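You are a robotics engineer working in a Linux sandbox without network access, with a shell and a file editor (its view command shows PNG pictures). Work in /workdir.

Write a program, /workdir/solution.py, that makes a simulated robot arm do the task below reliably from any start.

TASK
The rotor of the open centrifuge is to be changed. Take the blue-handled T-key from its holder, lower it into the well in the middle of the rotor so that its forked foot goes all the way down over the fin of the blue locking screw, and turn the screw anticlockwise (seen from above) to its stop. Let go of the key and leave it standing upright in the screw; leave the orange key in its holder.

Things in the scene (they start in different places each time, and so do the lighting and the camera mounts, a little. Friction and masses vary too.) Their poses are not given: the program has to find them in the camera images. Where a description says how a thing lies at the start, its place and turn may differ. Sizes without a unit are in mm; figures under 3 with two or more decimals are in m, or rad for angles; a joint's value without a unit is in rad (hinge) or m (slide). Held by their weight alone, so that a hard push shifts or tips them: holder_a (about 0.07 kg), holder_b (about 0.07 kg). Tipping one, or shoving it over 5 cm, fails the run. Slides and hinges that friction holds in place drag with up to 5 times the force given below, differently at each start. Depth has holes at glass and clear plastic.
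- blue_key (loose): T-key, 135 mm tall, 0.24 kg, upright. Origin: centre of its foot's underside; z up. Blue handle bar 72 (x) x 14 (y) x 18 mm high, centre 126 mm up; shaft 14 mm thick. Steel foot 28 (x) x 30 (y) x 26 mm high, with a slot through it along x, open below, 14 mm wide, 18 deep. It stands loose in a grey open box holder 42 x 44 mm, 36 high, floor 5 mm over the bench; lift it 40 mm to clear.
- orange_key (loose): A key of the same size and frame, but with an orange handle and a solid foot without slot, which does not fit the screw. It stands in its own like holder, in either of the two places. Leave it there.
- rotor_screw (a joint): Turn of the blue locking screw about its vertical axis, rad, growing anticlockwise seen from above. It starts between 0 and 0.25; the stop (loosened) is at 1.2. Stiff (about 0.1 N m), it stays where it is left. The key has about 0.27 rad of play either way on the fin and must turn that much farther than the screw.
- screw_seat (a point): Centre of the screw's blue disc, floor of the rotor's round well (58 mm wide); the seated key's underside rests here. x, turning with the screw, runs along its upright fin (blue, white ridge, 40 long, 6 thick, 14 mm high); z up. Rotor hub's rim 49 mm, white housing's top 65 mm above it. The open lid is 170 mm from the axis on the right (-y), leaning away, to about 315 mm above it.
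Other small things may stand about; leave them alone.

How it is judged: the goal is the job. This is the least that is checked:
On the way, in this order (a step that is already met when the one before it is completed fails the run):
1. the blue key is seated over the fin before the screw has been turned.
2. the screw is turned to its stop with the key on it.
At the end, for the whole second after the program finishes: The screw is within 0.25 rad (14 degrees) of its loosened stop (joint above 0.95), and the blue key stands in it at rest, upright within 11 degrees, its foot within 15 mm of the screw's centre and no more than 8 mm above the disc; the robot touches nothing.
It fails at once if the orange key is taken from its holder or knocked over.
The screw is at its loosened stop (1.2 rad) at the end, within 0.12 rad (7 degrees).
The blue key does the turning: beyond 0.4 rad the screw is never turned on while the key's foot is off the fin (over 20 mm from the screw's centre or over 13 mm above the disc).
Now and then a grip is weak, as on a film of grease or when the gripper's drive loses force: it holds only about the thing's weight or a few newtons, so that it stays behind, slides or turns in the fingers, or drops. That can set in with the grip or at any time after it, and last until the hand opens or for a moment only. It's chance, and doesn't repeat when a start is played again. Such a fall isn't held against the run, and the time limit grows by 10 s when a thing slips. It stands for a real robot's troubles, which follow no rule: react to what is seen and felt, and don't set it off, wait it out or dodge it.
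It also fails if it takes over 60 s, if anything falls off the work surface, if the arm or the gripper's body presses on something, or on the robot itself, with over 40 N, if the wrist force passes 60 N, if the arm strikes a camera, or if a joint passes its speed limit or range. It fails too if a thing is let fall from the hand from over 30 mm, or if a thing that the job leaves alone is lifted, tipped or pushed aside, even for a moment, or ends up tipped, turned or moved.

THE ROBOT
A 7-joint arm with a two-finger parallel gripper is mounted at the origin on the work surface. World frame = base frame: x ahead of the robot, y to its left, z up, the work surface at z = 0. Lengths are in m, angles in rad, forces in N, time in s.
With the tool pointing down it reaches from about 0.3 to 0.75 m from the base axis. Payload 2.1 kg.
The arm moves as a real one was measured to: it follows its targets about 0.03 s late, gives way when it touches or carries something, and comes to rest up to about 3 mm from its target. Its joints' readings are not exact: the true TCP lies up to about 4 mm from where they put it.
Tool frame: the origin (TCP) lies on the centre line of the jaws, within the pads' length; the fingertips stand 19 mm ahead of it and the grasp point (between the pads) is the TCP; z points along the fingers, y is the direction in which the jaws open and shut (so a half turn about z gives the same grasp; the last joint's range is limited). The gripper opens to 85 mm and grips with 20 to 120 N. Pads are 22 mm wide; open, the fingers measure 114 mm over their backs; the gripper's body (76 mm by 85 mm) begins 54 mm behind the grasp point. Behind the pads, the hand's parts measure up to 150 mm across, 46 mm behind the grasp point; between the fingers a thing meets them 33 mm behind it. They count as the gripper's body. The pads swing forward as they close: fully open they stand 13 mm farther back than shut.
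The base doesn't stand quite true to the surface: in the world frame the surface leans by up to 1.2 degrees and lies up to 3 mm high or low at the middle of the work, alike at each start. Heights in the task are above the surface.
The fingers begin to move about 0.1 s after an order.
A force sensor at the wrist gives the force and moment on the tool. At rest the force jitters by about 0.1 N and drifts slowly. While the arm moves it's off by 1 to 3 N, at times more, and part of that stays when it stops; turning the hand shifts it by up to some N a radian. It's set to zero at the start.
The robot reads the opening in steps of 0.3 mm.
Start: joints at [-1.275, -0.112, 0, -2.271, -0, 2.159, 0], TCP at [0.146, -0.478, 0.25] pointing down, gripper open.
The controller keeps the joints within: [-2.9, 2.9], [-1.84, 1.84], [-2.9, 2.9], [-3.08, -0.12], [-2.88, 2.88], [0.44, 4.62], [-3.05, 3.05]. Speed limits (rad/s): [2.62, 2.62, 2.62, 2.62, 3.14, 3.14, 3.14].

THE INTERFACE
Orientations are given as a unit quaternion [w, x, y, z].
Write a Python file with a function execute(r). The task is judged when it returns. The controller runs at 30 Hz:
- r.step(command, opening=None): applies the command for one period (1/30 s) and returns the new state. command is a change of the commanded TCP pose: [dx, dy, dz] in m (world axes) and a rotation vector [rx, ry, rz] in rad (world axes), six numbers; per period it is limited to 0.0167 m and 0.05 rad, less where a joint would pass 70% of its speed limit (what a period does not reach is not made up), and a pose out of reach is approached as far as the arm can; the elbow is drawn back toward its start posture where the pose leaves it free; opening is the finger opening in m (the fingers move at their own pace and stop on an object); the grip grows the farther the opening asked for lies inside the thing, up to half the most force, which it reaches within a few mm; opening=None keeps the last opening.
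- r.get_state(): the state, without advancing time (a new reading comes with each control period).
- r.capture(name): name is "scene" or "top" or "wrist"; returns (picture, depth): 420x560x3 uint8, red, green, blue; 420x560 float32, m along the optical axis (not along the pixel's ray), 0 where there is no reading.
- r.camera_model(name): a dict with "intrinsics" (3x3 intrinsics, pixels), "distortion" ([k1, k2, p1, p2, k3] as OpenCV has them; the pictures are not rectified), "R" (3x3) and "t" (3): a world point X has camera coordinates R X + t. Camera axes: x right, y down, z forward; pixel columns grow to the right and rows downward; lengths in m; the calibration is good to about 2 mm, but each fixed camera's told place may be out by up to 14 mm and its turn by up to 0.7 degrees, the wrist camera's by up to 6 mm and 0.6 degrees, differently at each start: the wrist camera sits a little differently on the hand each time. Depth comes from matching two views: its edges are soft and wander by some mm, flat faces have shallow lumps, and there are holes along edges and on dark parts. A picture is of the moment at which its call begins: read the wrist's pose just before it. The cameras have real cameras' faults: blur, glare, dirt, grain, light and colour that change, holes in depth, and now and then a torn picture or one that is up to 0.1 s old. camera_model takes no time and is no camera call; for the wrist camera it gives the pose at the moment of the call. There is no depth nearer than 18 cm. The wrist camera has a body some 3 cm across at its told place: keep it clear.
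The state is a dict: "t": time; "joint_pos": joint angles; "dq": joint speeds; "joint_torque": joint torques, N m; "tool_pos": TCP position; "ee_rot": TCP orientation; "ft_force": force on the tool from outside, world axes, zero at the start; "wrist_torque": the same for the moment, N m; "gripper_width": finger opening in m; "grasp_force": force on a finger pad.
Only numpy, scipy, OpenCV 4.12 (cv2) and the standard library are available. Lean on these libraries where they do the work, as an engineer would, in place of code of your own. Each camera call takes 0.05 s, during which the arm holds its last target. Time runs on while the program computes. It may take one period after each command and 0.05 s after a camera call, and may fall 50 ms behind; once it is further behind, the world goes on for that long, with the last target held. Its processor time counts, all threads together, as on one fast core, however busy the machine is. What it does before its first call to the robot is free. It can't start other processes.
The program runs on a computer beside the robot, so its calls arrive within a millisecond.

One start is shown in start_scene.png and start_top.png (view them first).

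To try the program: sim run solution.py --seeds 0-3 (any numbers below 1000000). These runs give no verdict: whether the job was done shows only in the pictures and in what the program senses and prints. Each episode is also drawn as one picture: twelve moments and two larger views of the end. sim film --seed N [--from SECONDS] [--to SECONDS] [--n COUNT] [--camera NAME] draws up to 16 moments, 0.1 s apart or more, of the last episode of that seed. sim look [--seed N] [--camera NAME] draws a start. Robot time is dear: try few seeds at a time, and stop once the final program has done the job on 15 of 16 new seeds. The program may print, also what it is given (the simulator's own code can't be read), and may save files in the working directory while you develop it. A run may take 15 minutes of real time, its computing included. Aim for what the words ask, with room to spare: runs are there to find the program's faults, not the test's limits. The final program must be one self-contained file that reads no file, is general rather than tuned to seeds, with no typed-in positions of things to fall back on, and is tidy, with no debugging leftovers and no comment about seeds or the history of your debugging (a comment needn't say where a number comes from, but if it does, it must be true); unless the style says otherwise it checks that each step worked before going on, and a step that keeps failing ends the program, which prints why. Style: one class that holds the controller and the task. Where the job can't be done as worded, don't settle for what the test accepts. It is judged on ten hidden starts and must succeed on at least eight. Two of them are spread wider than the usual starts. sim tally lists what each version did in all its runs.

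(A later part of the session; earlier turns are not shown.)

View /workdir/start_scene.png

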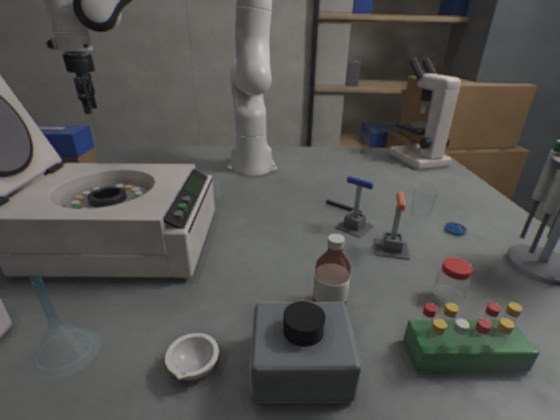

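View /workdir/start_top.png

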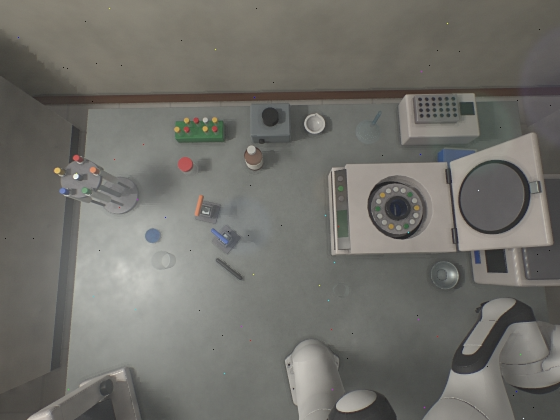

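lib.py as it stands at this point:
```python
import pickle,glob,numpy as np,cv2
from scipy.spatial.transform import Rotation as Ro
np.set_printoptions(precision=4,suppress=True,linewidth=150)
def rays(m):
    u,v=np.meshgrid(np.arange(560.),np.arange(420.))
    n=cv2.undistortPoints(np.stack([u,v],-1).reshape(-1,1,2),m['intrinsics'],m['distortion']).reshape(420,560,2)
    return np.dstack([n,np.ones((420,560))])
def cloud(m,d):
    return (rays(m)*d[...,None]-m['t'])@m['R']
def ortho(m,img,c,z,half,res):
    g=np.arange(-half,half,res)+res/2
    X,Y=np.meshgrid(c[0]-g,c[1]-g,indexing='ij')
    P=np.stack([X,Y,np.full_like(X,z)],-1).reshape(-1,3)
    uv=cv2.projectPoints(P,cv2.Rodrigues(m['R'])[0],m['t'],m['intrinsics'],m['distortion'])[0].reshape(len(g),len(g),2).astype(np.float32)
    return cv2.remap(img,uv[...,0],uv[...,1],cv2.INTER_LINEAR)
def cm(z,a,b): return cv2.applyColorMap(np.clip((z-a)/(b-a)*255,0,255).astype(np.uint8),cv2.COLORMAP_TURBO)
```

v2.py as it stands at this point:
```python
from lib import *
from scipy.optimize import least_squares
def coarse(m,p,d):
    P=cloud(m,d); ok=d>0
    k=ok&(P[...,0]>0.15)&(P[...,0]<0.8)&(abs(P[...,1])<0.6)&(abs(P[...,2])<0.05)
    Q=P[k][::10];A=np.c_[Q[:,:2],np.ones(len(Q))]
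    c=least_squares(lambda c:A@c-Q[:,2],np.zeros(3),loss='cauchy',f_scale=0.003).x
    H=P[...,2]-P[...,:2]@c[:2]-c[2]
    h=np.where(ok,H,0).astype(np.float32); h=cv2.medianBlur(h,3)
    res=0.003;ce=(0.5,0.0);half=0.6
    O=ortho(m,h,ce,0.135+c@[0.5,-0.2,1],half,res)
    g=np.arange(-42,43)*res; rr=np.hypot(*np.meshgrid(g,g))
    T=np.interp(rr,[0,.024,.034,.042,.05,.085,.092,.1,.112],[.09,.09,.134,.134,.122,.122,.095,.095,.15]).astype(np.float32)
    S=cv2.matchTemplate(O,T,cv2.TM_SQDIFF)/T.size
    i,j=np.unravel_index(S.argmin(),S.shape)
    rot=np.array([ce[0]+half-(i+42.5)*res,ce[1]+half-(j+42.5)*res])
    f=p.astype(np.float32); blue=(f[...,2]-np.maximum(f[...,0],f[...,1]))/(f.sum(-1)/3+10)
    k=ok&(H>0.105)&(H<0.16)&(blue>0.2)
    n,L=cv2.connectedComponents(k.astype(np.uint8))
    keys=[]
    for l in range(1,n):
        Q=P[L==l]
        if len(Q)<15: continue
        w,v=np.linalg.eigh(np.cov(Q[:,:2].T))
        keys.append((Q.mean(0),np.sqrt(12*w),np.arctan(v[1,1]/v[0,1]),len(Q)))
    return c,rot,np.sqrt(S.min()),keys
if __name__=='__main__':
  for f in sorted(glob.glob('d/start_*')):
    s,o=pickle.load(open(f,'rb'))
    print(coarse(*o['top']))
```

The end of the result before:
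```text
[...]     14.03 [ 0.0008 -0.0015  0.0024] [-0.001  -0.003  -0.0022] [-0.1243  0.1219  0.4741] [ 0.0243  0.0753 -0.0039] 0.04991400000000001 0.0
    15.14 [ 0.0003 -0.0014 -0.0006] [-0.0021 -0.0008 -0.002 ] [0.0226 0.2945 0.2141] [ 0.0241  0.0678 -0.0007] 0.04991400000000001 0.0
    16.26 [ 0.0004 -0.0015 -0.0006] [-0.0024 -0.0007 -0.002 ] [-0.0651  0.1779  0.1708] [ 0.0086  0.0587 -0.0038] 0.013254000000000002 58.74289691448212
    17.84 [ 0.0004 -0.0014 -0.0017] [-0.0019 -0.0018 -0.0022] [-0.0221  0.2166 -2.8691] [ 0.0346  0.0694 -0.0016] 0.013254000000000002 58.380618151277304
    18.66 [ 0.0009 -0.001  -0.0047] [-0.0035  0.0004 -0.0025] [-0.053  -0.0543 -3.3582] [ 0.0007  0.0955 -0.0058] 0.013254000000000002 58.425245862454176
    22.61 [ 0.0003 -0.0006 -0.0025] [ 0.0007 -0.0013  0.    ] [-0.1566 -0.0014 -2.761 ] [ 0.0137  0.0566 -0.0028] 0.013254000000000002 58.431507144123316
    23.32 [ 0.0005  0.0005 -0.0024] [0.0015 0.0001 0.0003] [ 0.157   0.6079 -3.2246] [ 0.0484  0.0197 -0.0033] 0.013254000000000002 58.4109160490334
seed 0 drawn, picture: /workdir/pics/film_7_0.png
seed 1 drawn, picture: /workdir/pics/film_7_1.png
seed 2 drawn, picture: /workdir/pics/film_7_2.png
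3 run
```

```bash
cd /workdir; cat > v3.py <<'E'
from lib import *
fs=sorted(glob.glob('d/p1_*'))
top,shots,log=pickle.load(open(fs[0],'rb'))
im=[s[3][...,::-1] for s in shots][:12]
cv2.imwrite('pics/a.png',np.vstack([np.hstack(im[i:i+3]) for i in range(0,12,3)]))
rows=[]
for f in fs:
    top,shots,log=pickle.load(open(f,'rb'))
    from v2 import coarse
    rot=coarse(*top)[1]
    r=[];q=[]
    for tag,s,m,p,d in shots[:4]+shots[-2:]:
        z=np.where(d>0,cloud(m,d)[...,2],0).astype(np.float32)
        r.append(ortho(m,p[...,::-1].copy(),rot,0.099,0.07,0.0005)); q.append(cm(ortho(m,z,rot,0.099,0.07,0.0005),0.07,0.16))
    rows+=[np.hstack(r),np.hstack(q)]
cv2.imwrite('pics/b.png',np.vstack(rows))
E
python3 v3.py
```

View /workdir/pics/a.png

View /workdir/pics/b.png

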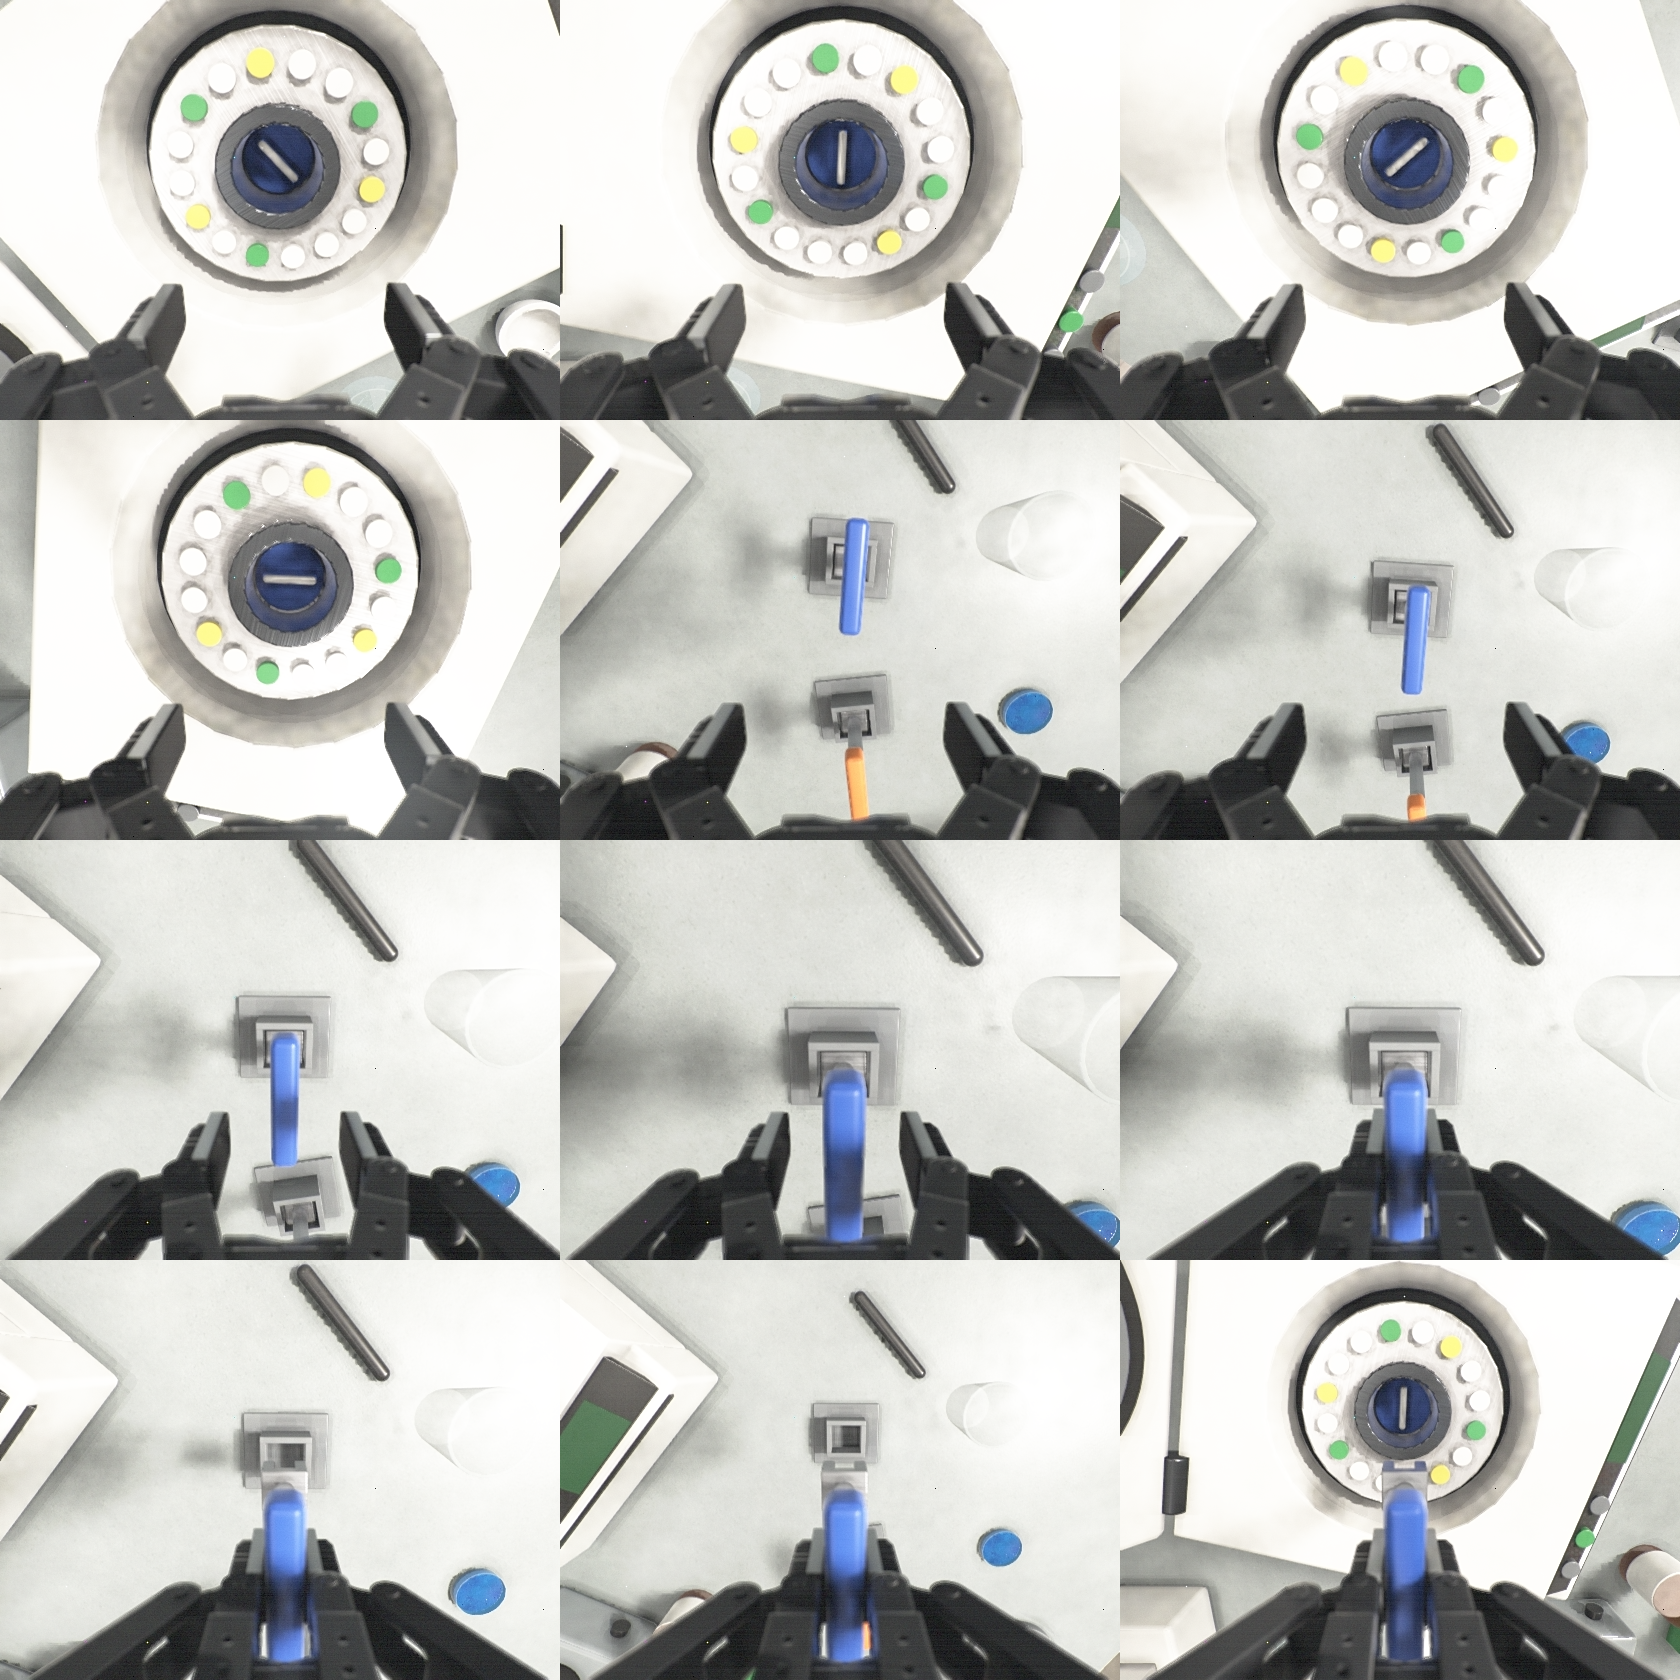

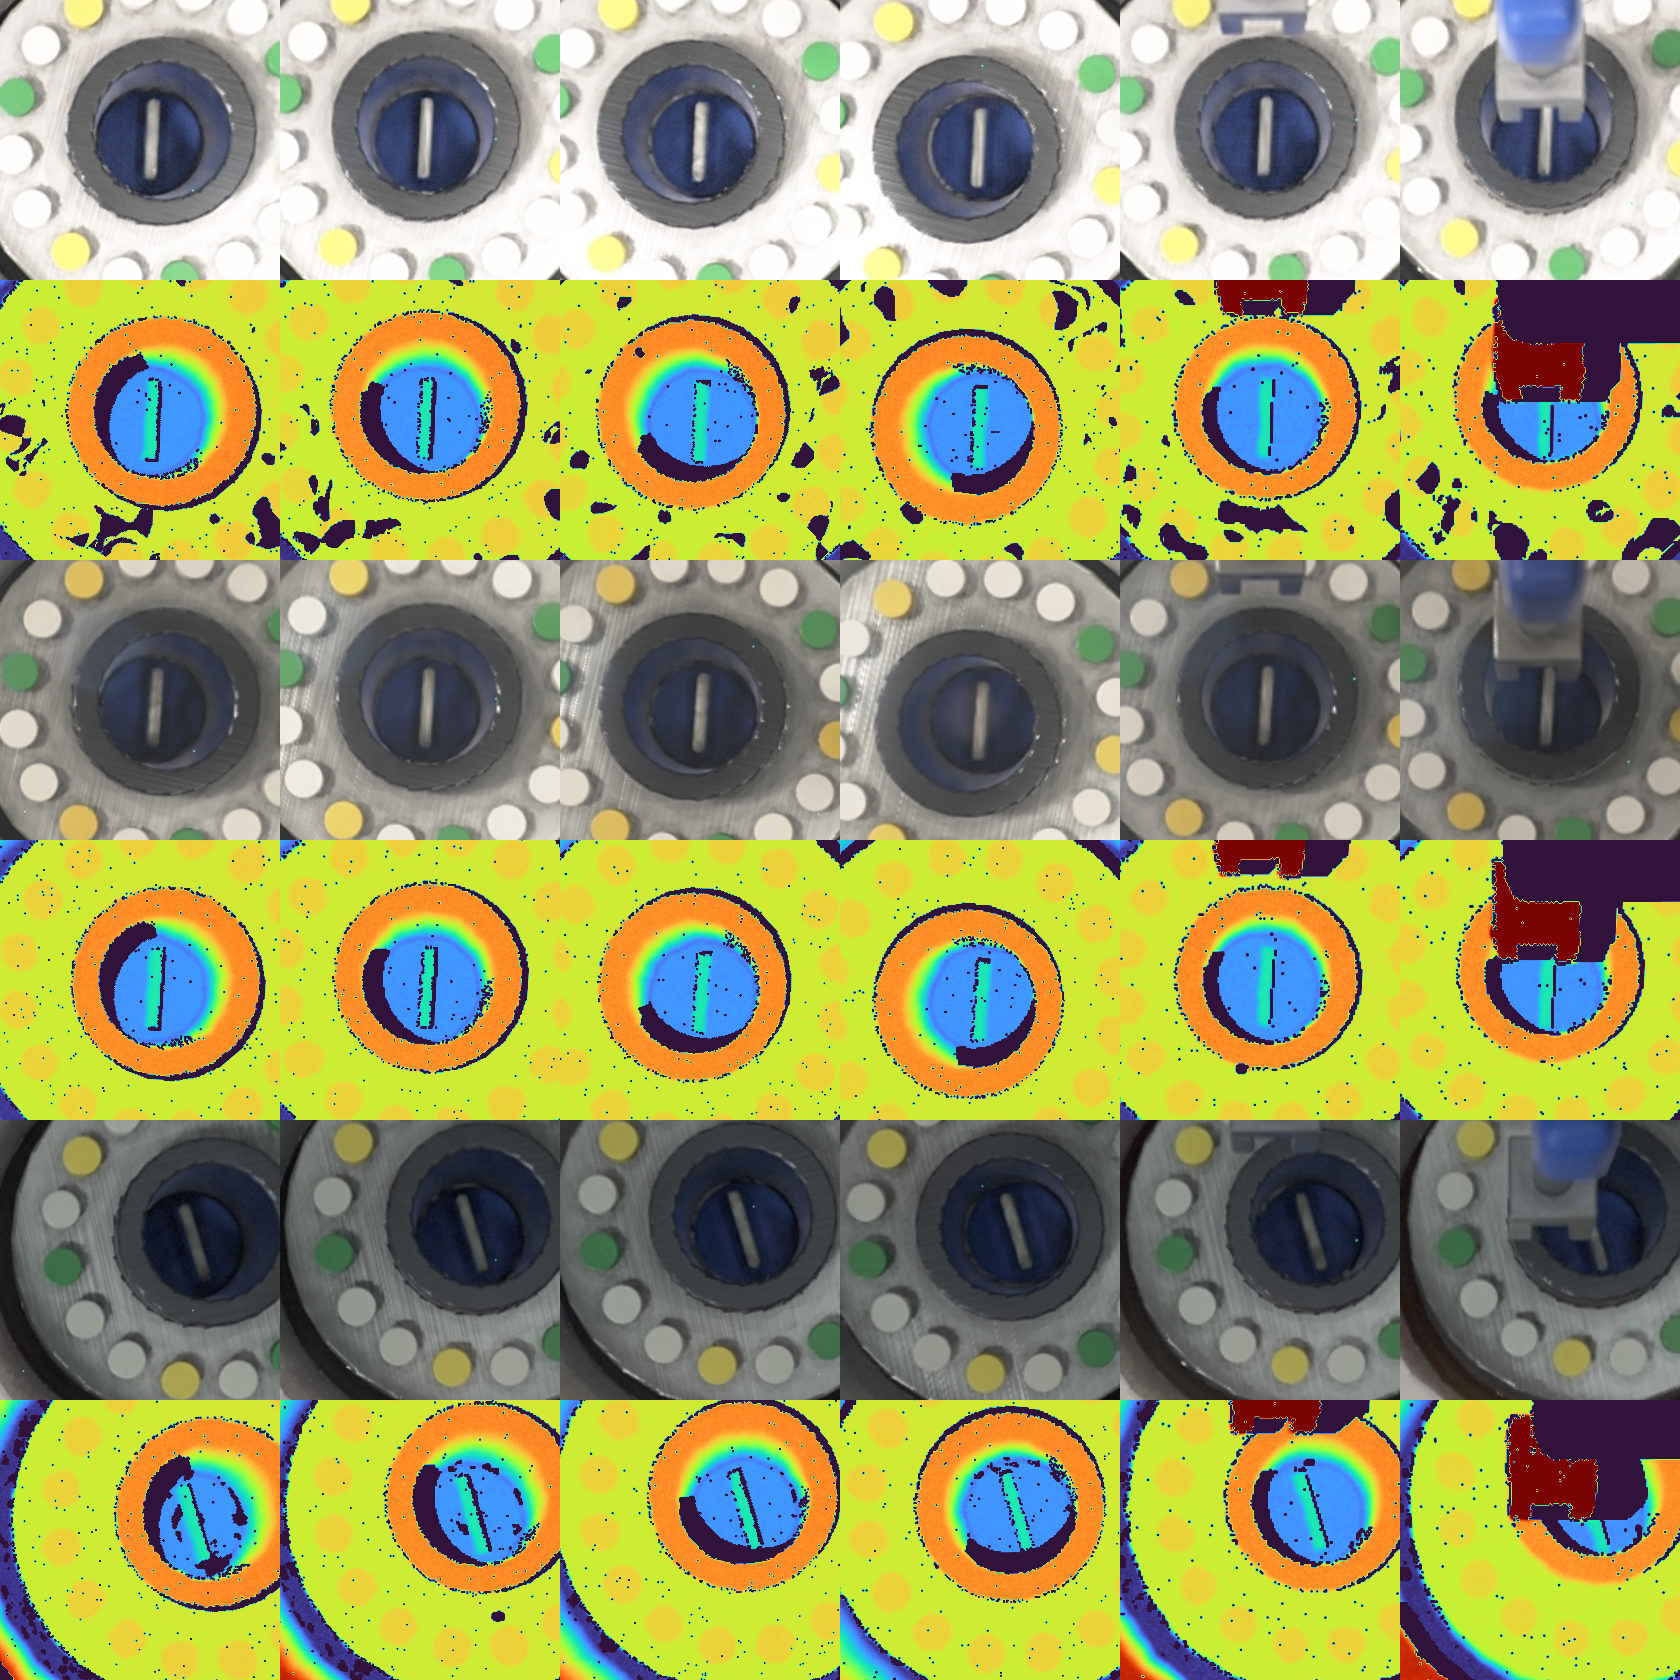

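```bash
cd /workdir; cat > v4.py <<'E'
from lib import *
from v2 import coarse
from scipy.optimize import least_squares
def plane(Q,fs=0.001):
    c0=Q.mean(0);A=np.c_[Q[:,:2]-c0[:2],np.ones(len(Q))]
    return least_squares(lambda c:A@c-Q[:,2],[0,0,np.median(Q[:,2])],loss='cauchy',f_scale=fs).x
def fin(m,p,d,rot):
    P=cloud(m,d);z=np.where(d>0,P[...,2],0).astype(np.float32)
    res=.001;half=0.11
    O=ortho(m,z,rot,0.134,half,res)
    g=np.arange(-55,56)*res;rr=np.hypot(*np.meshgrid(g,g))
    T=((rr>.029)&(rr<.042)).astype(np.float32);T=T-1.0*(rr<.025)*0.3-0.5*((rr>.044)&(rr<.052))
    S=cv2.filter2D((abs(O-.134)<.006).astype(np.float32),-1,T.astype(np.float32))
    i,j=np.unravel_index(S.argmax(),S.shape);c=rot+half-(np.array([i,j])+.5)*res
    R=np.hypot(*(P[...,:2]-c).transpose(2,0,1))
    rim=P[(d>0)&(R>.032)&(R<.039)&(abs(z-.134)<.01)];zr=np.median(rim[:,2])
    hs=P[(d>0)&(R>.11)&(R<.16)&(abs(z-.15)<.012)]
    disc=P[(d>0)&(R<.024)&(abs(z-.085)<.007)]
    res=.0005;half=.03
    G=ortho(m,p[...,0].astype(np.float32),c,zr-.035,half,res)
    g=half-(np.arange(120)+.5)*res;X,Y=np.meshgrid(g,g,indexing='ij');k=np.hypot(X,Y)<.024
    x,y,v=X[k],Y[k],G[k];v=(v-v.mean())/v.std()
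    def bar(q):
        a=(x-q[0])*np.cos(q[2])+(y-q[1])*np.sin(q[2]);b=-(x-q[0])*np.sin(q[2])+(y-q[1])*np.cos(q[2])
        t=np.exp(-(b/.0028)**2)/(1+np.exp((abs(a)-.02)/.0008));return (t-t.mean())/t.std()
    a=max(np.arange(-1.5,1.6,.1),key=lambda a:bar([0,0,a])@v)
    q=least_squares(lambda q:bar(q)-v,[0,0,a],x_scale=[.001,.001,.05]).x
    return np.r_[c+q[:2],zr],q,bar(q)@v/len(v),plane(hs[::10]),len(hs),np.median(disc[:,2])
for f in sorted(glob.glob('d/p1_*')):
    top,shots,log=pickle.load(open(f,'rb'))
    rot=coarse(*top)[1];A=[];B=[];N=[]
    for tag,s,m,p,d in shots[:4]+shots[-2:-1]:
        o=fin(m,p,d,rot);print(*o)
        R=Ro.from_quat(s['ee_rot'],scalar_first=True).as_matrix()
        A.append(np.c_[np.eye(2),R[:2,:2]]);B.append(o[0][:2]);N.append(o[3][:2])
    for idx in [(0,1,2,3),(0,2),(1,3),(0,3)]:
        a=np.vstack([A[i] for i in idx])
        x=np.linalg.lstsq(a,np.hstack([B[i] for i in idx]))[0];n=np.linalg.lstsq(a,np.hstack([N[i] for i in idx]))[0]
        print(idx,x,(np.vstack(A)@x-np.hstack(B))*1000,n)
E
python3 v4.py
```

```text
[ 0.519  -0.093   0.1363] [ 0. -0.  0.] 0.8323689120373737 [-0.0027 -0.0129  0.1524] 46535 0.08748252360380741
[ 0.52   -0.0915  0.1363] [ 0.001  -0.0005 -0.0542] 0.9526100662529855 [ 0.0045 -0.0138  0.1523] 46926 0.08739544704884147
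[ 0.518  -0.089   0.1362] [0. 0. 0.] 0.9321085894190846 [ 0.0105 -0.0085  0.1521] 45544 0.08724479394889006
[ 0.515  -0.089   0.1361] [0. 0. 0.] 0.8905659239201789 [ 0.0112 -0.0014  0.1521] 46397 0.08723305709344116
[ 0.5212 -0.091   0.1361] [ 0.0012 -0.     -0.0525] 0.9498502667968504 [ 0.0054 -0.0116  0.1521] 34845 0.0872602322323929
(0, 1, 2, 3) [ 0.5164 -0.092   0.0031 -0.001 ] [ 0.2878 -0.516  -0.5166  0.4759 -0.1625 -0.0675  0.3912  0.1077 -1.6957  0.0461] [ 0.0018 -0.0043  0.003   0.0093]
(0, 2) [ 0.5166 -0.0915  0.0028 -0.0007] [-0.     -0.     -0.6743  0.673  -0.     -0.      0.8604  0.3052 -1.8527  0.2425] [ 0.0018 -0.0043  0.0031  0.0092]
(1, 3) [ 0.5163 -0.0927  0.0037 -0.0013] [ 0.8052 -1.5302 -0.      0.     -0.0332 -0.1676 -0.     -0.     -1.1797 -0.4284] [ 0.0016 -0.0042  0.0029  0.0096]
(0, 3) [ 0.5162 -0.0918  0.0028 -0.0012] [-0.     -0.     -1.02    0.8375 -0.7057  0.0313 -0.     -0.     -2.1995  0.4071] [ 0.0019 -0.0043  0.003   0.0093]
[ 0.5281 -0.2548  0.1362] [ 0.0011 -0.0008 -0.0793] 0.9231199161576491 [ 0.0057 -0.0035  0.1522] 55667 0.08742959463391141
[ 0.5279 -0.2511  0.1361] [ 0.0009 -0.0001 -0.0522] 0.9367014799755501 [ 0.0033 -0.0021  0.152 ] 54536 0.08736392749243921
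[ 0.5251 -0.2479  0.136 ] [ 0.0011  0.0001 -0.065 ] 0.944849102150364 [-0.0001 -0.0025  0.1519] 53230 0.08736219968612195
[ 0.5214 -0.248   0.136 ] [ 0.0004  0.001  -0.0662] 0.8948807469292823 [-0.0016 -0.0054  0.1519] 49463 0.0873762169689182
[ 0.5287 -0.2504  0.1362] [ 0.0017 -0.0004 -0.0608] 0.9422408506602392 [ 0.0042 -0.0002  0.1522] 41301 0.08759232690673481
(0, 1, 2, 3) [ 0.5232 -0.2528  0.0048 -0.0019] [-0.1417 -0.034   0.1288  0.2125  0.116  -0.1539 -0.1031 -0.0247 -0.7536 -0.4268] [ 0.0024 -0.006   0.0006 -0.0041]
(0, 2) [ 0.5232 -0.2528  0.0048 -0.0021] [-0.     -0.      0.1672  0.3608 -0.      0.     -0.3282  0.0278 -0.7156 -0.2783] [ 0.0023 -0.0059  0.0007 -0.0041]
(1, 3) [ 0.5231 -0.2528  0.0048 -0.0017] [-0.4394 -0.1776 -0.      0.      0.1546 -0.2933 -0.      0.     -0.882  -0.6393] [ 0.0025 -0.0062  0.0007 -0.0041]
(0, 3) [ 0.5234 -0.2528  0.0048 -0.0019] [-0.     -0.      0.2563  0.2552  0.2273 -0.1153  0.      0.     -0.6262 -0.3841] [ 0.0024 -0.006   0.0005 -0.004 ]
[ 0.4923 -0.2203  0.1364] [ 0.0003 -0.0003  0.2905] 0.9203822438927857 [ 0.0013 -0.0103  0.1522] 52758 0.08761598670186366
[ 0.4963 -0.2194  0.1365] [ 0.0003 -0.0004  0.2986] 0.9304133176631237 [ 0.0058 -0.0086  0.1523] 49702 0.08763496391633793
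[ 0.4984 -0.2157  0.1363] [0.0014 0.0003 0.2981] 0.9317025818251939 [ 0.0069 -0.005   0.1522] 48575 0.08742733958762001
[ 0.4977 -0.2117  0.1362] [0.0007 0.0003 0.2983] 0.9283920492238675 [ 0.0058 -0.0016  0.1522] 48222 0.08735721796131553
[ 0.4972 -0.2189  0.1361] [ 0.0012 -0.0009  0.2985] 0.9119983094529873 [ 0.0064 -0.0062  0.152 ] 45890 0.08730389644068315
(0, 1, 2, 3) [ 0.4932 -0.2149  0.0032  0.0044] [-0.0891 -0.02    0.0215  0.1073  0.1594 -0.0099 -0.0917 -0.0774 -0.8511 -0.3918] [ 0.0019 -0.005   0.0035  0.0038]
(0, 2) [ 0.4931 -0.215   0.0032  0.0042] [ 0.     -0.     -0.0156  0.1748  0.      0.     -0.2953 -0.1901 -0.8884 -0.3244] [ 0.0015 -0.0049  0.0037  0.0039]
(1, 3) [ 0.4931 -0.2149  0.0032  0.0046] [-0.2281 -0.108  -0.     -0.      0.2339 -0.0464 -0.      0.     -0.8724 -0.4991] [ 0.0023 -0.0051  0.0035  0.0035]
(0, 3) [ 0.4932 -0.2149  0.0032  0.0044] [-0.      0.      0.1284  0.1436  0.2671  0.0505 -0.     -0.     -0.7442 -0.3555] [ 0.0018 -0.005   0.0034  0.004 ]
```

```bash
cd /workdir; cat > v5.py <<'E'
from lib import *
import matplotlib; matplotlib.use('Agg'); import matplotlib.pyplot as plt
fig,ax=plt.subplots(3,5,figsize=(20,12))
for i,f in enumerate(sorted(glob.glob('d/p1_*'))):
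    top,shots,log=pickle.load(open(f,'rb'))
    tag,s,m,p,d=shots[-2]
    R=Ro.from_quat(s['ee_rot'],scalar_first=True).as_matrix()
    H=(cloud(m,d)-s['tool_pos'])@R;k=(d>0)&(abs(H[...,1])<.03)&(H[...,2]<.145)&(abs(H[...,0])<.05)
    ax[i,0].plot(H[k][:,0],-H[k][:,2],'.',ms=2);ax[i,0].axis('equal');ax[i,0].grid()
    ax[i,1].plot(H[k][:,0],H[k][:,1],'.',ms=2);ax[i,1].axis('equal');ax[i,1].grid()
    ax[i,2].imshow(p[180:300,230:340])
    for t in shots[8:]:
        f_=t[3].astype(float);b=(f_[...,2]-np.maximum(f_[...,0],f_[...,1]))/(f_.mean(-1)+10)
        ax[i,3].plot(b[150:400,278:292].mean(1))
    tag,s,m,p,d=shots[4];P=cloud(m,d);f_=p.astype(float);b=(f_[...,2]-np.maximum(f_[...,0],f_[...,1]))/(f_.mean(-1)+10)
    k=(d>0)&(b>.25)&(P[...,2]>.05);ax[i,4].scatter(P[k][:,0],P[k][:,1],c=P[k][:,2],s=2,vmin=.125,vmax=.145);ax[i,4].axis('equal');print(np.percentile(P[k][:,2],[10,50,90]),cv2.minAreaRect(P[k][:,:2].astype(np.float32)*1000))
plt.tight_layout();plt.savefig('pics/a.png',dpi=80)
E
python3 v5.py
```

View /workdir/pics/a.png

```text
Traceback (most recent call last):
  File "/workdir/v5.py", line 2, in <module>
    import matplotlib; matplotlib.use('Agg'); import matplotlib.pyplot as plt
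    ^^^^^^^^^^^^^^^^^
ModuleNotFoundError: No module named 'matplotlib'
```

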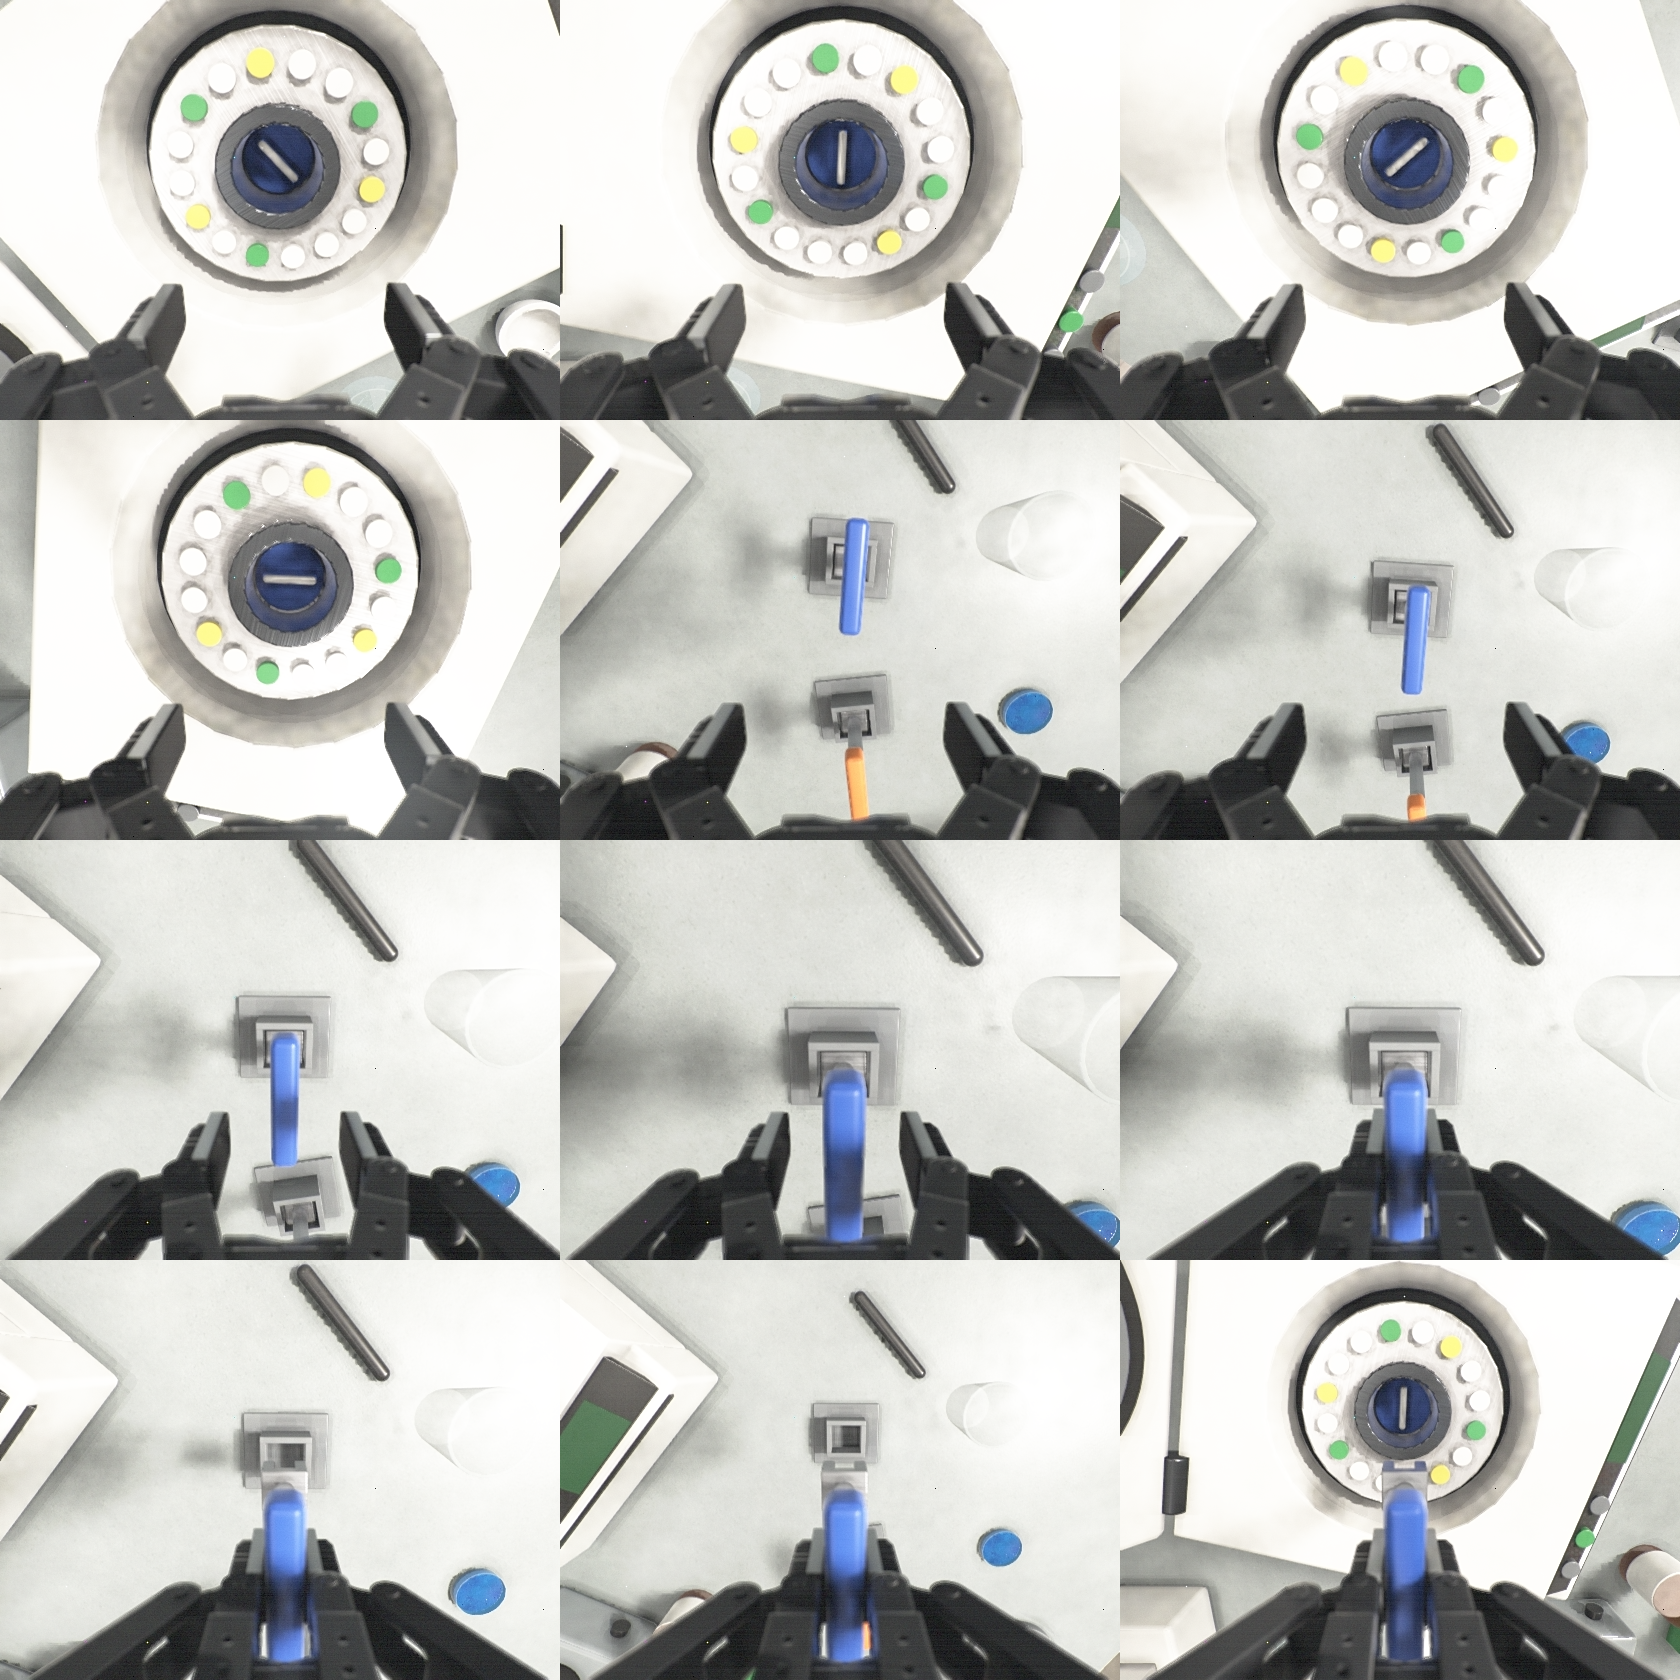

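```bash
cd /workdir; cat >> lib.py <<'E'
def scat(x,y,xr,yr,step,img=None,col=(0,0,0),S=380):
    if img is None:
        img=np.full((S,S,3),255,np.uint8)
        for g in np.arange(np.ceil(xr[0]/step[0])*step[0],xr[1],step[0]):
            u=int((g-xr[0])/(xr[1]-xr[0])*S);img[:,min(u,S-1)]=220;cv2.putText(img,'%g'%round(g,3),(u,S-3),0,.3,(0,0,200))
        for g in np.arange(np.ceil(yr[0]/step[1])*step[1],yr[1],step[1]):
            u=int((yr[1]-g)/(yr[1]-yr[0])*S);img[min(u,S-1)]=220;cv2.putText(img,'%g'%round(g,3),(0,u),0,.3,(0,0,200))
    for a,b in zip(x,y): cv2.circle(img,(int((a-xr[0])/(xr[1]-xr[0])*S),int((yr[1]-b)/(yr[1]-yr[0])*S)),1,col,-1)
    return img
def blue(p):
    f=p.astype(float);return (f[...,2]-np.maximum(f[...,0],f[...,1]))/(f.mean(-1)+10)
E
cat > v5.py <<'E'
from lib import *
rows=[]
for i,f in enumerate(sorted(glob.glob('d/p1_*'))):
    top,shots,log=pickle.load(open(f,'rb'))
    tag,s,m,p,d=shots[-2]
    R=Ro.from_quat(s['ee_rot'],scalar_first=True).as_matrix()
    H=(cloud(m,d)-s['tool_pos'])@R;k=(d>0)&(abs(H[...,1])<.03)&(H[...,2]<.145)&(abs(H[...,0])<.05);Q=H[k]*1000
    r=[scat(Q[:,0],-Q[:,2],(-40,30),(-130,-60),(10,10)),scat(Q[:,0],Q[:,1],(-40,30),(-35,35),(10,10)),cv2.resize(p[180:290,230:340,::-1],(380,380))]
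    im=None
    for t,c in zip(shots[8:],[(255,0,0),(0,150,0),(0,0,255),(0,0,0),(200,0,200)]):
        im=scat(np.arange(150,400),blue(t[3])[150:400,278:292].mean(1),(150,400),(-.2,1.5),(25,.25),im,c)
    r.append(im)
    tag,s,m,p,d=shots[4];P=cloud(m,d)
    k=(d>0)&(blue(p)>.25)&(P[...,2]>.05);Q=P[k]*1000;Q[:,:2]-=Q[:,:2].mean(0);r.append(scat(Q[:,0],Q[:,1],(-45,45),(-45,45),(10,10)))
    print(np.percentile(P[k][:,2],[10,50,90]),cv2.minAreaRect(P[k][:,:2].astype(np.float32)*1000))
    rows.append(np.hstack(r))
cv2.imwrite('pics/a.png',np.vstack(rows))
E
python3 v5.py
```

View /workdir/pics/a.png

```text
[0.1376 0.1395 0.1405] ((417.82220458984375, 318.120361328125), (78.8809585571289, 17.130348205566406), 27.902002334594727)
[0.1362 0.1377 0.1388] ((429.9844970703125, 434.5803527832031), (14.60400390625, 73.53702545166016), 85.0184555053711)
[0.1361 0.1383 0.1394] ((406.16387939453125, 466.8906555175781), (76.37939453125, 13.93260669708252), 20.605398178100586)
```

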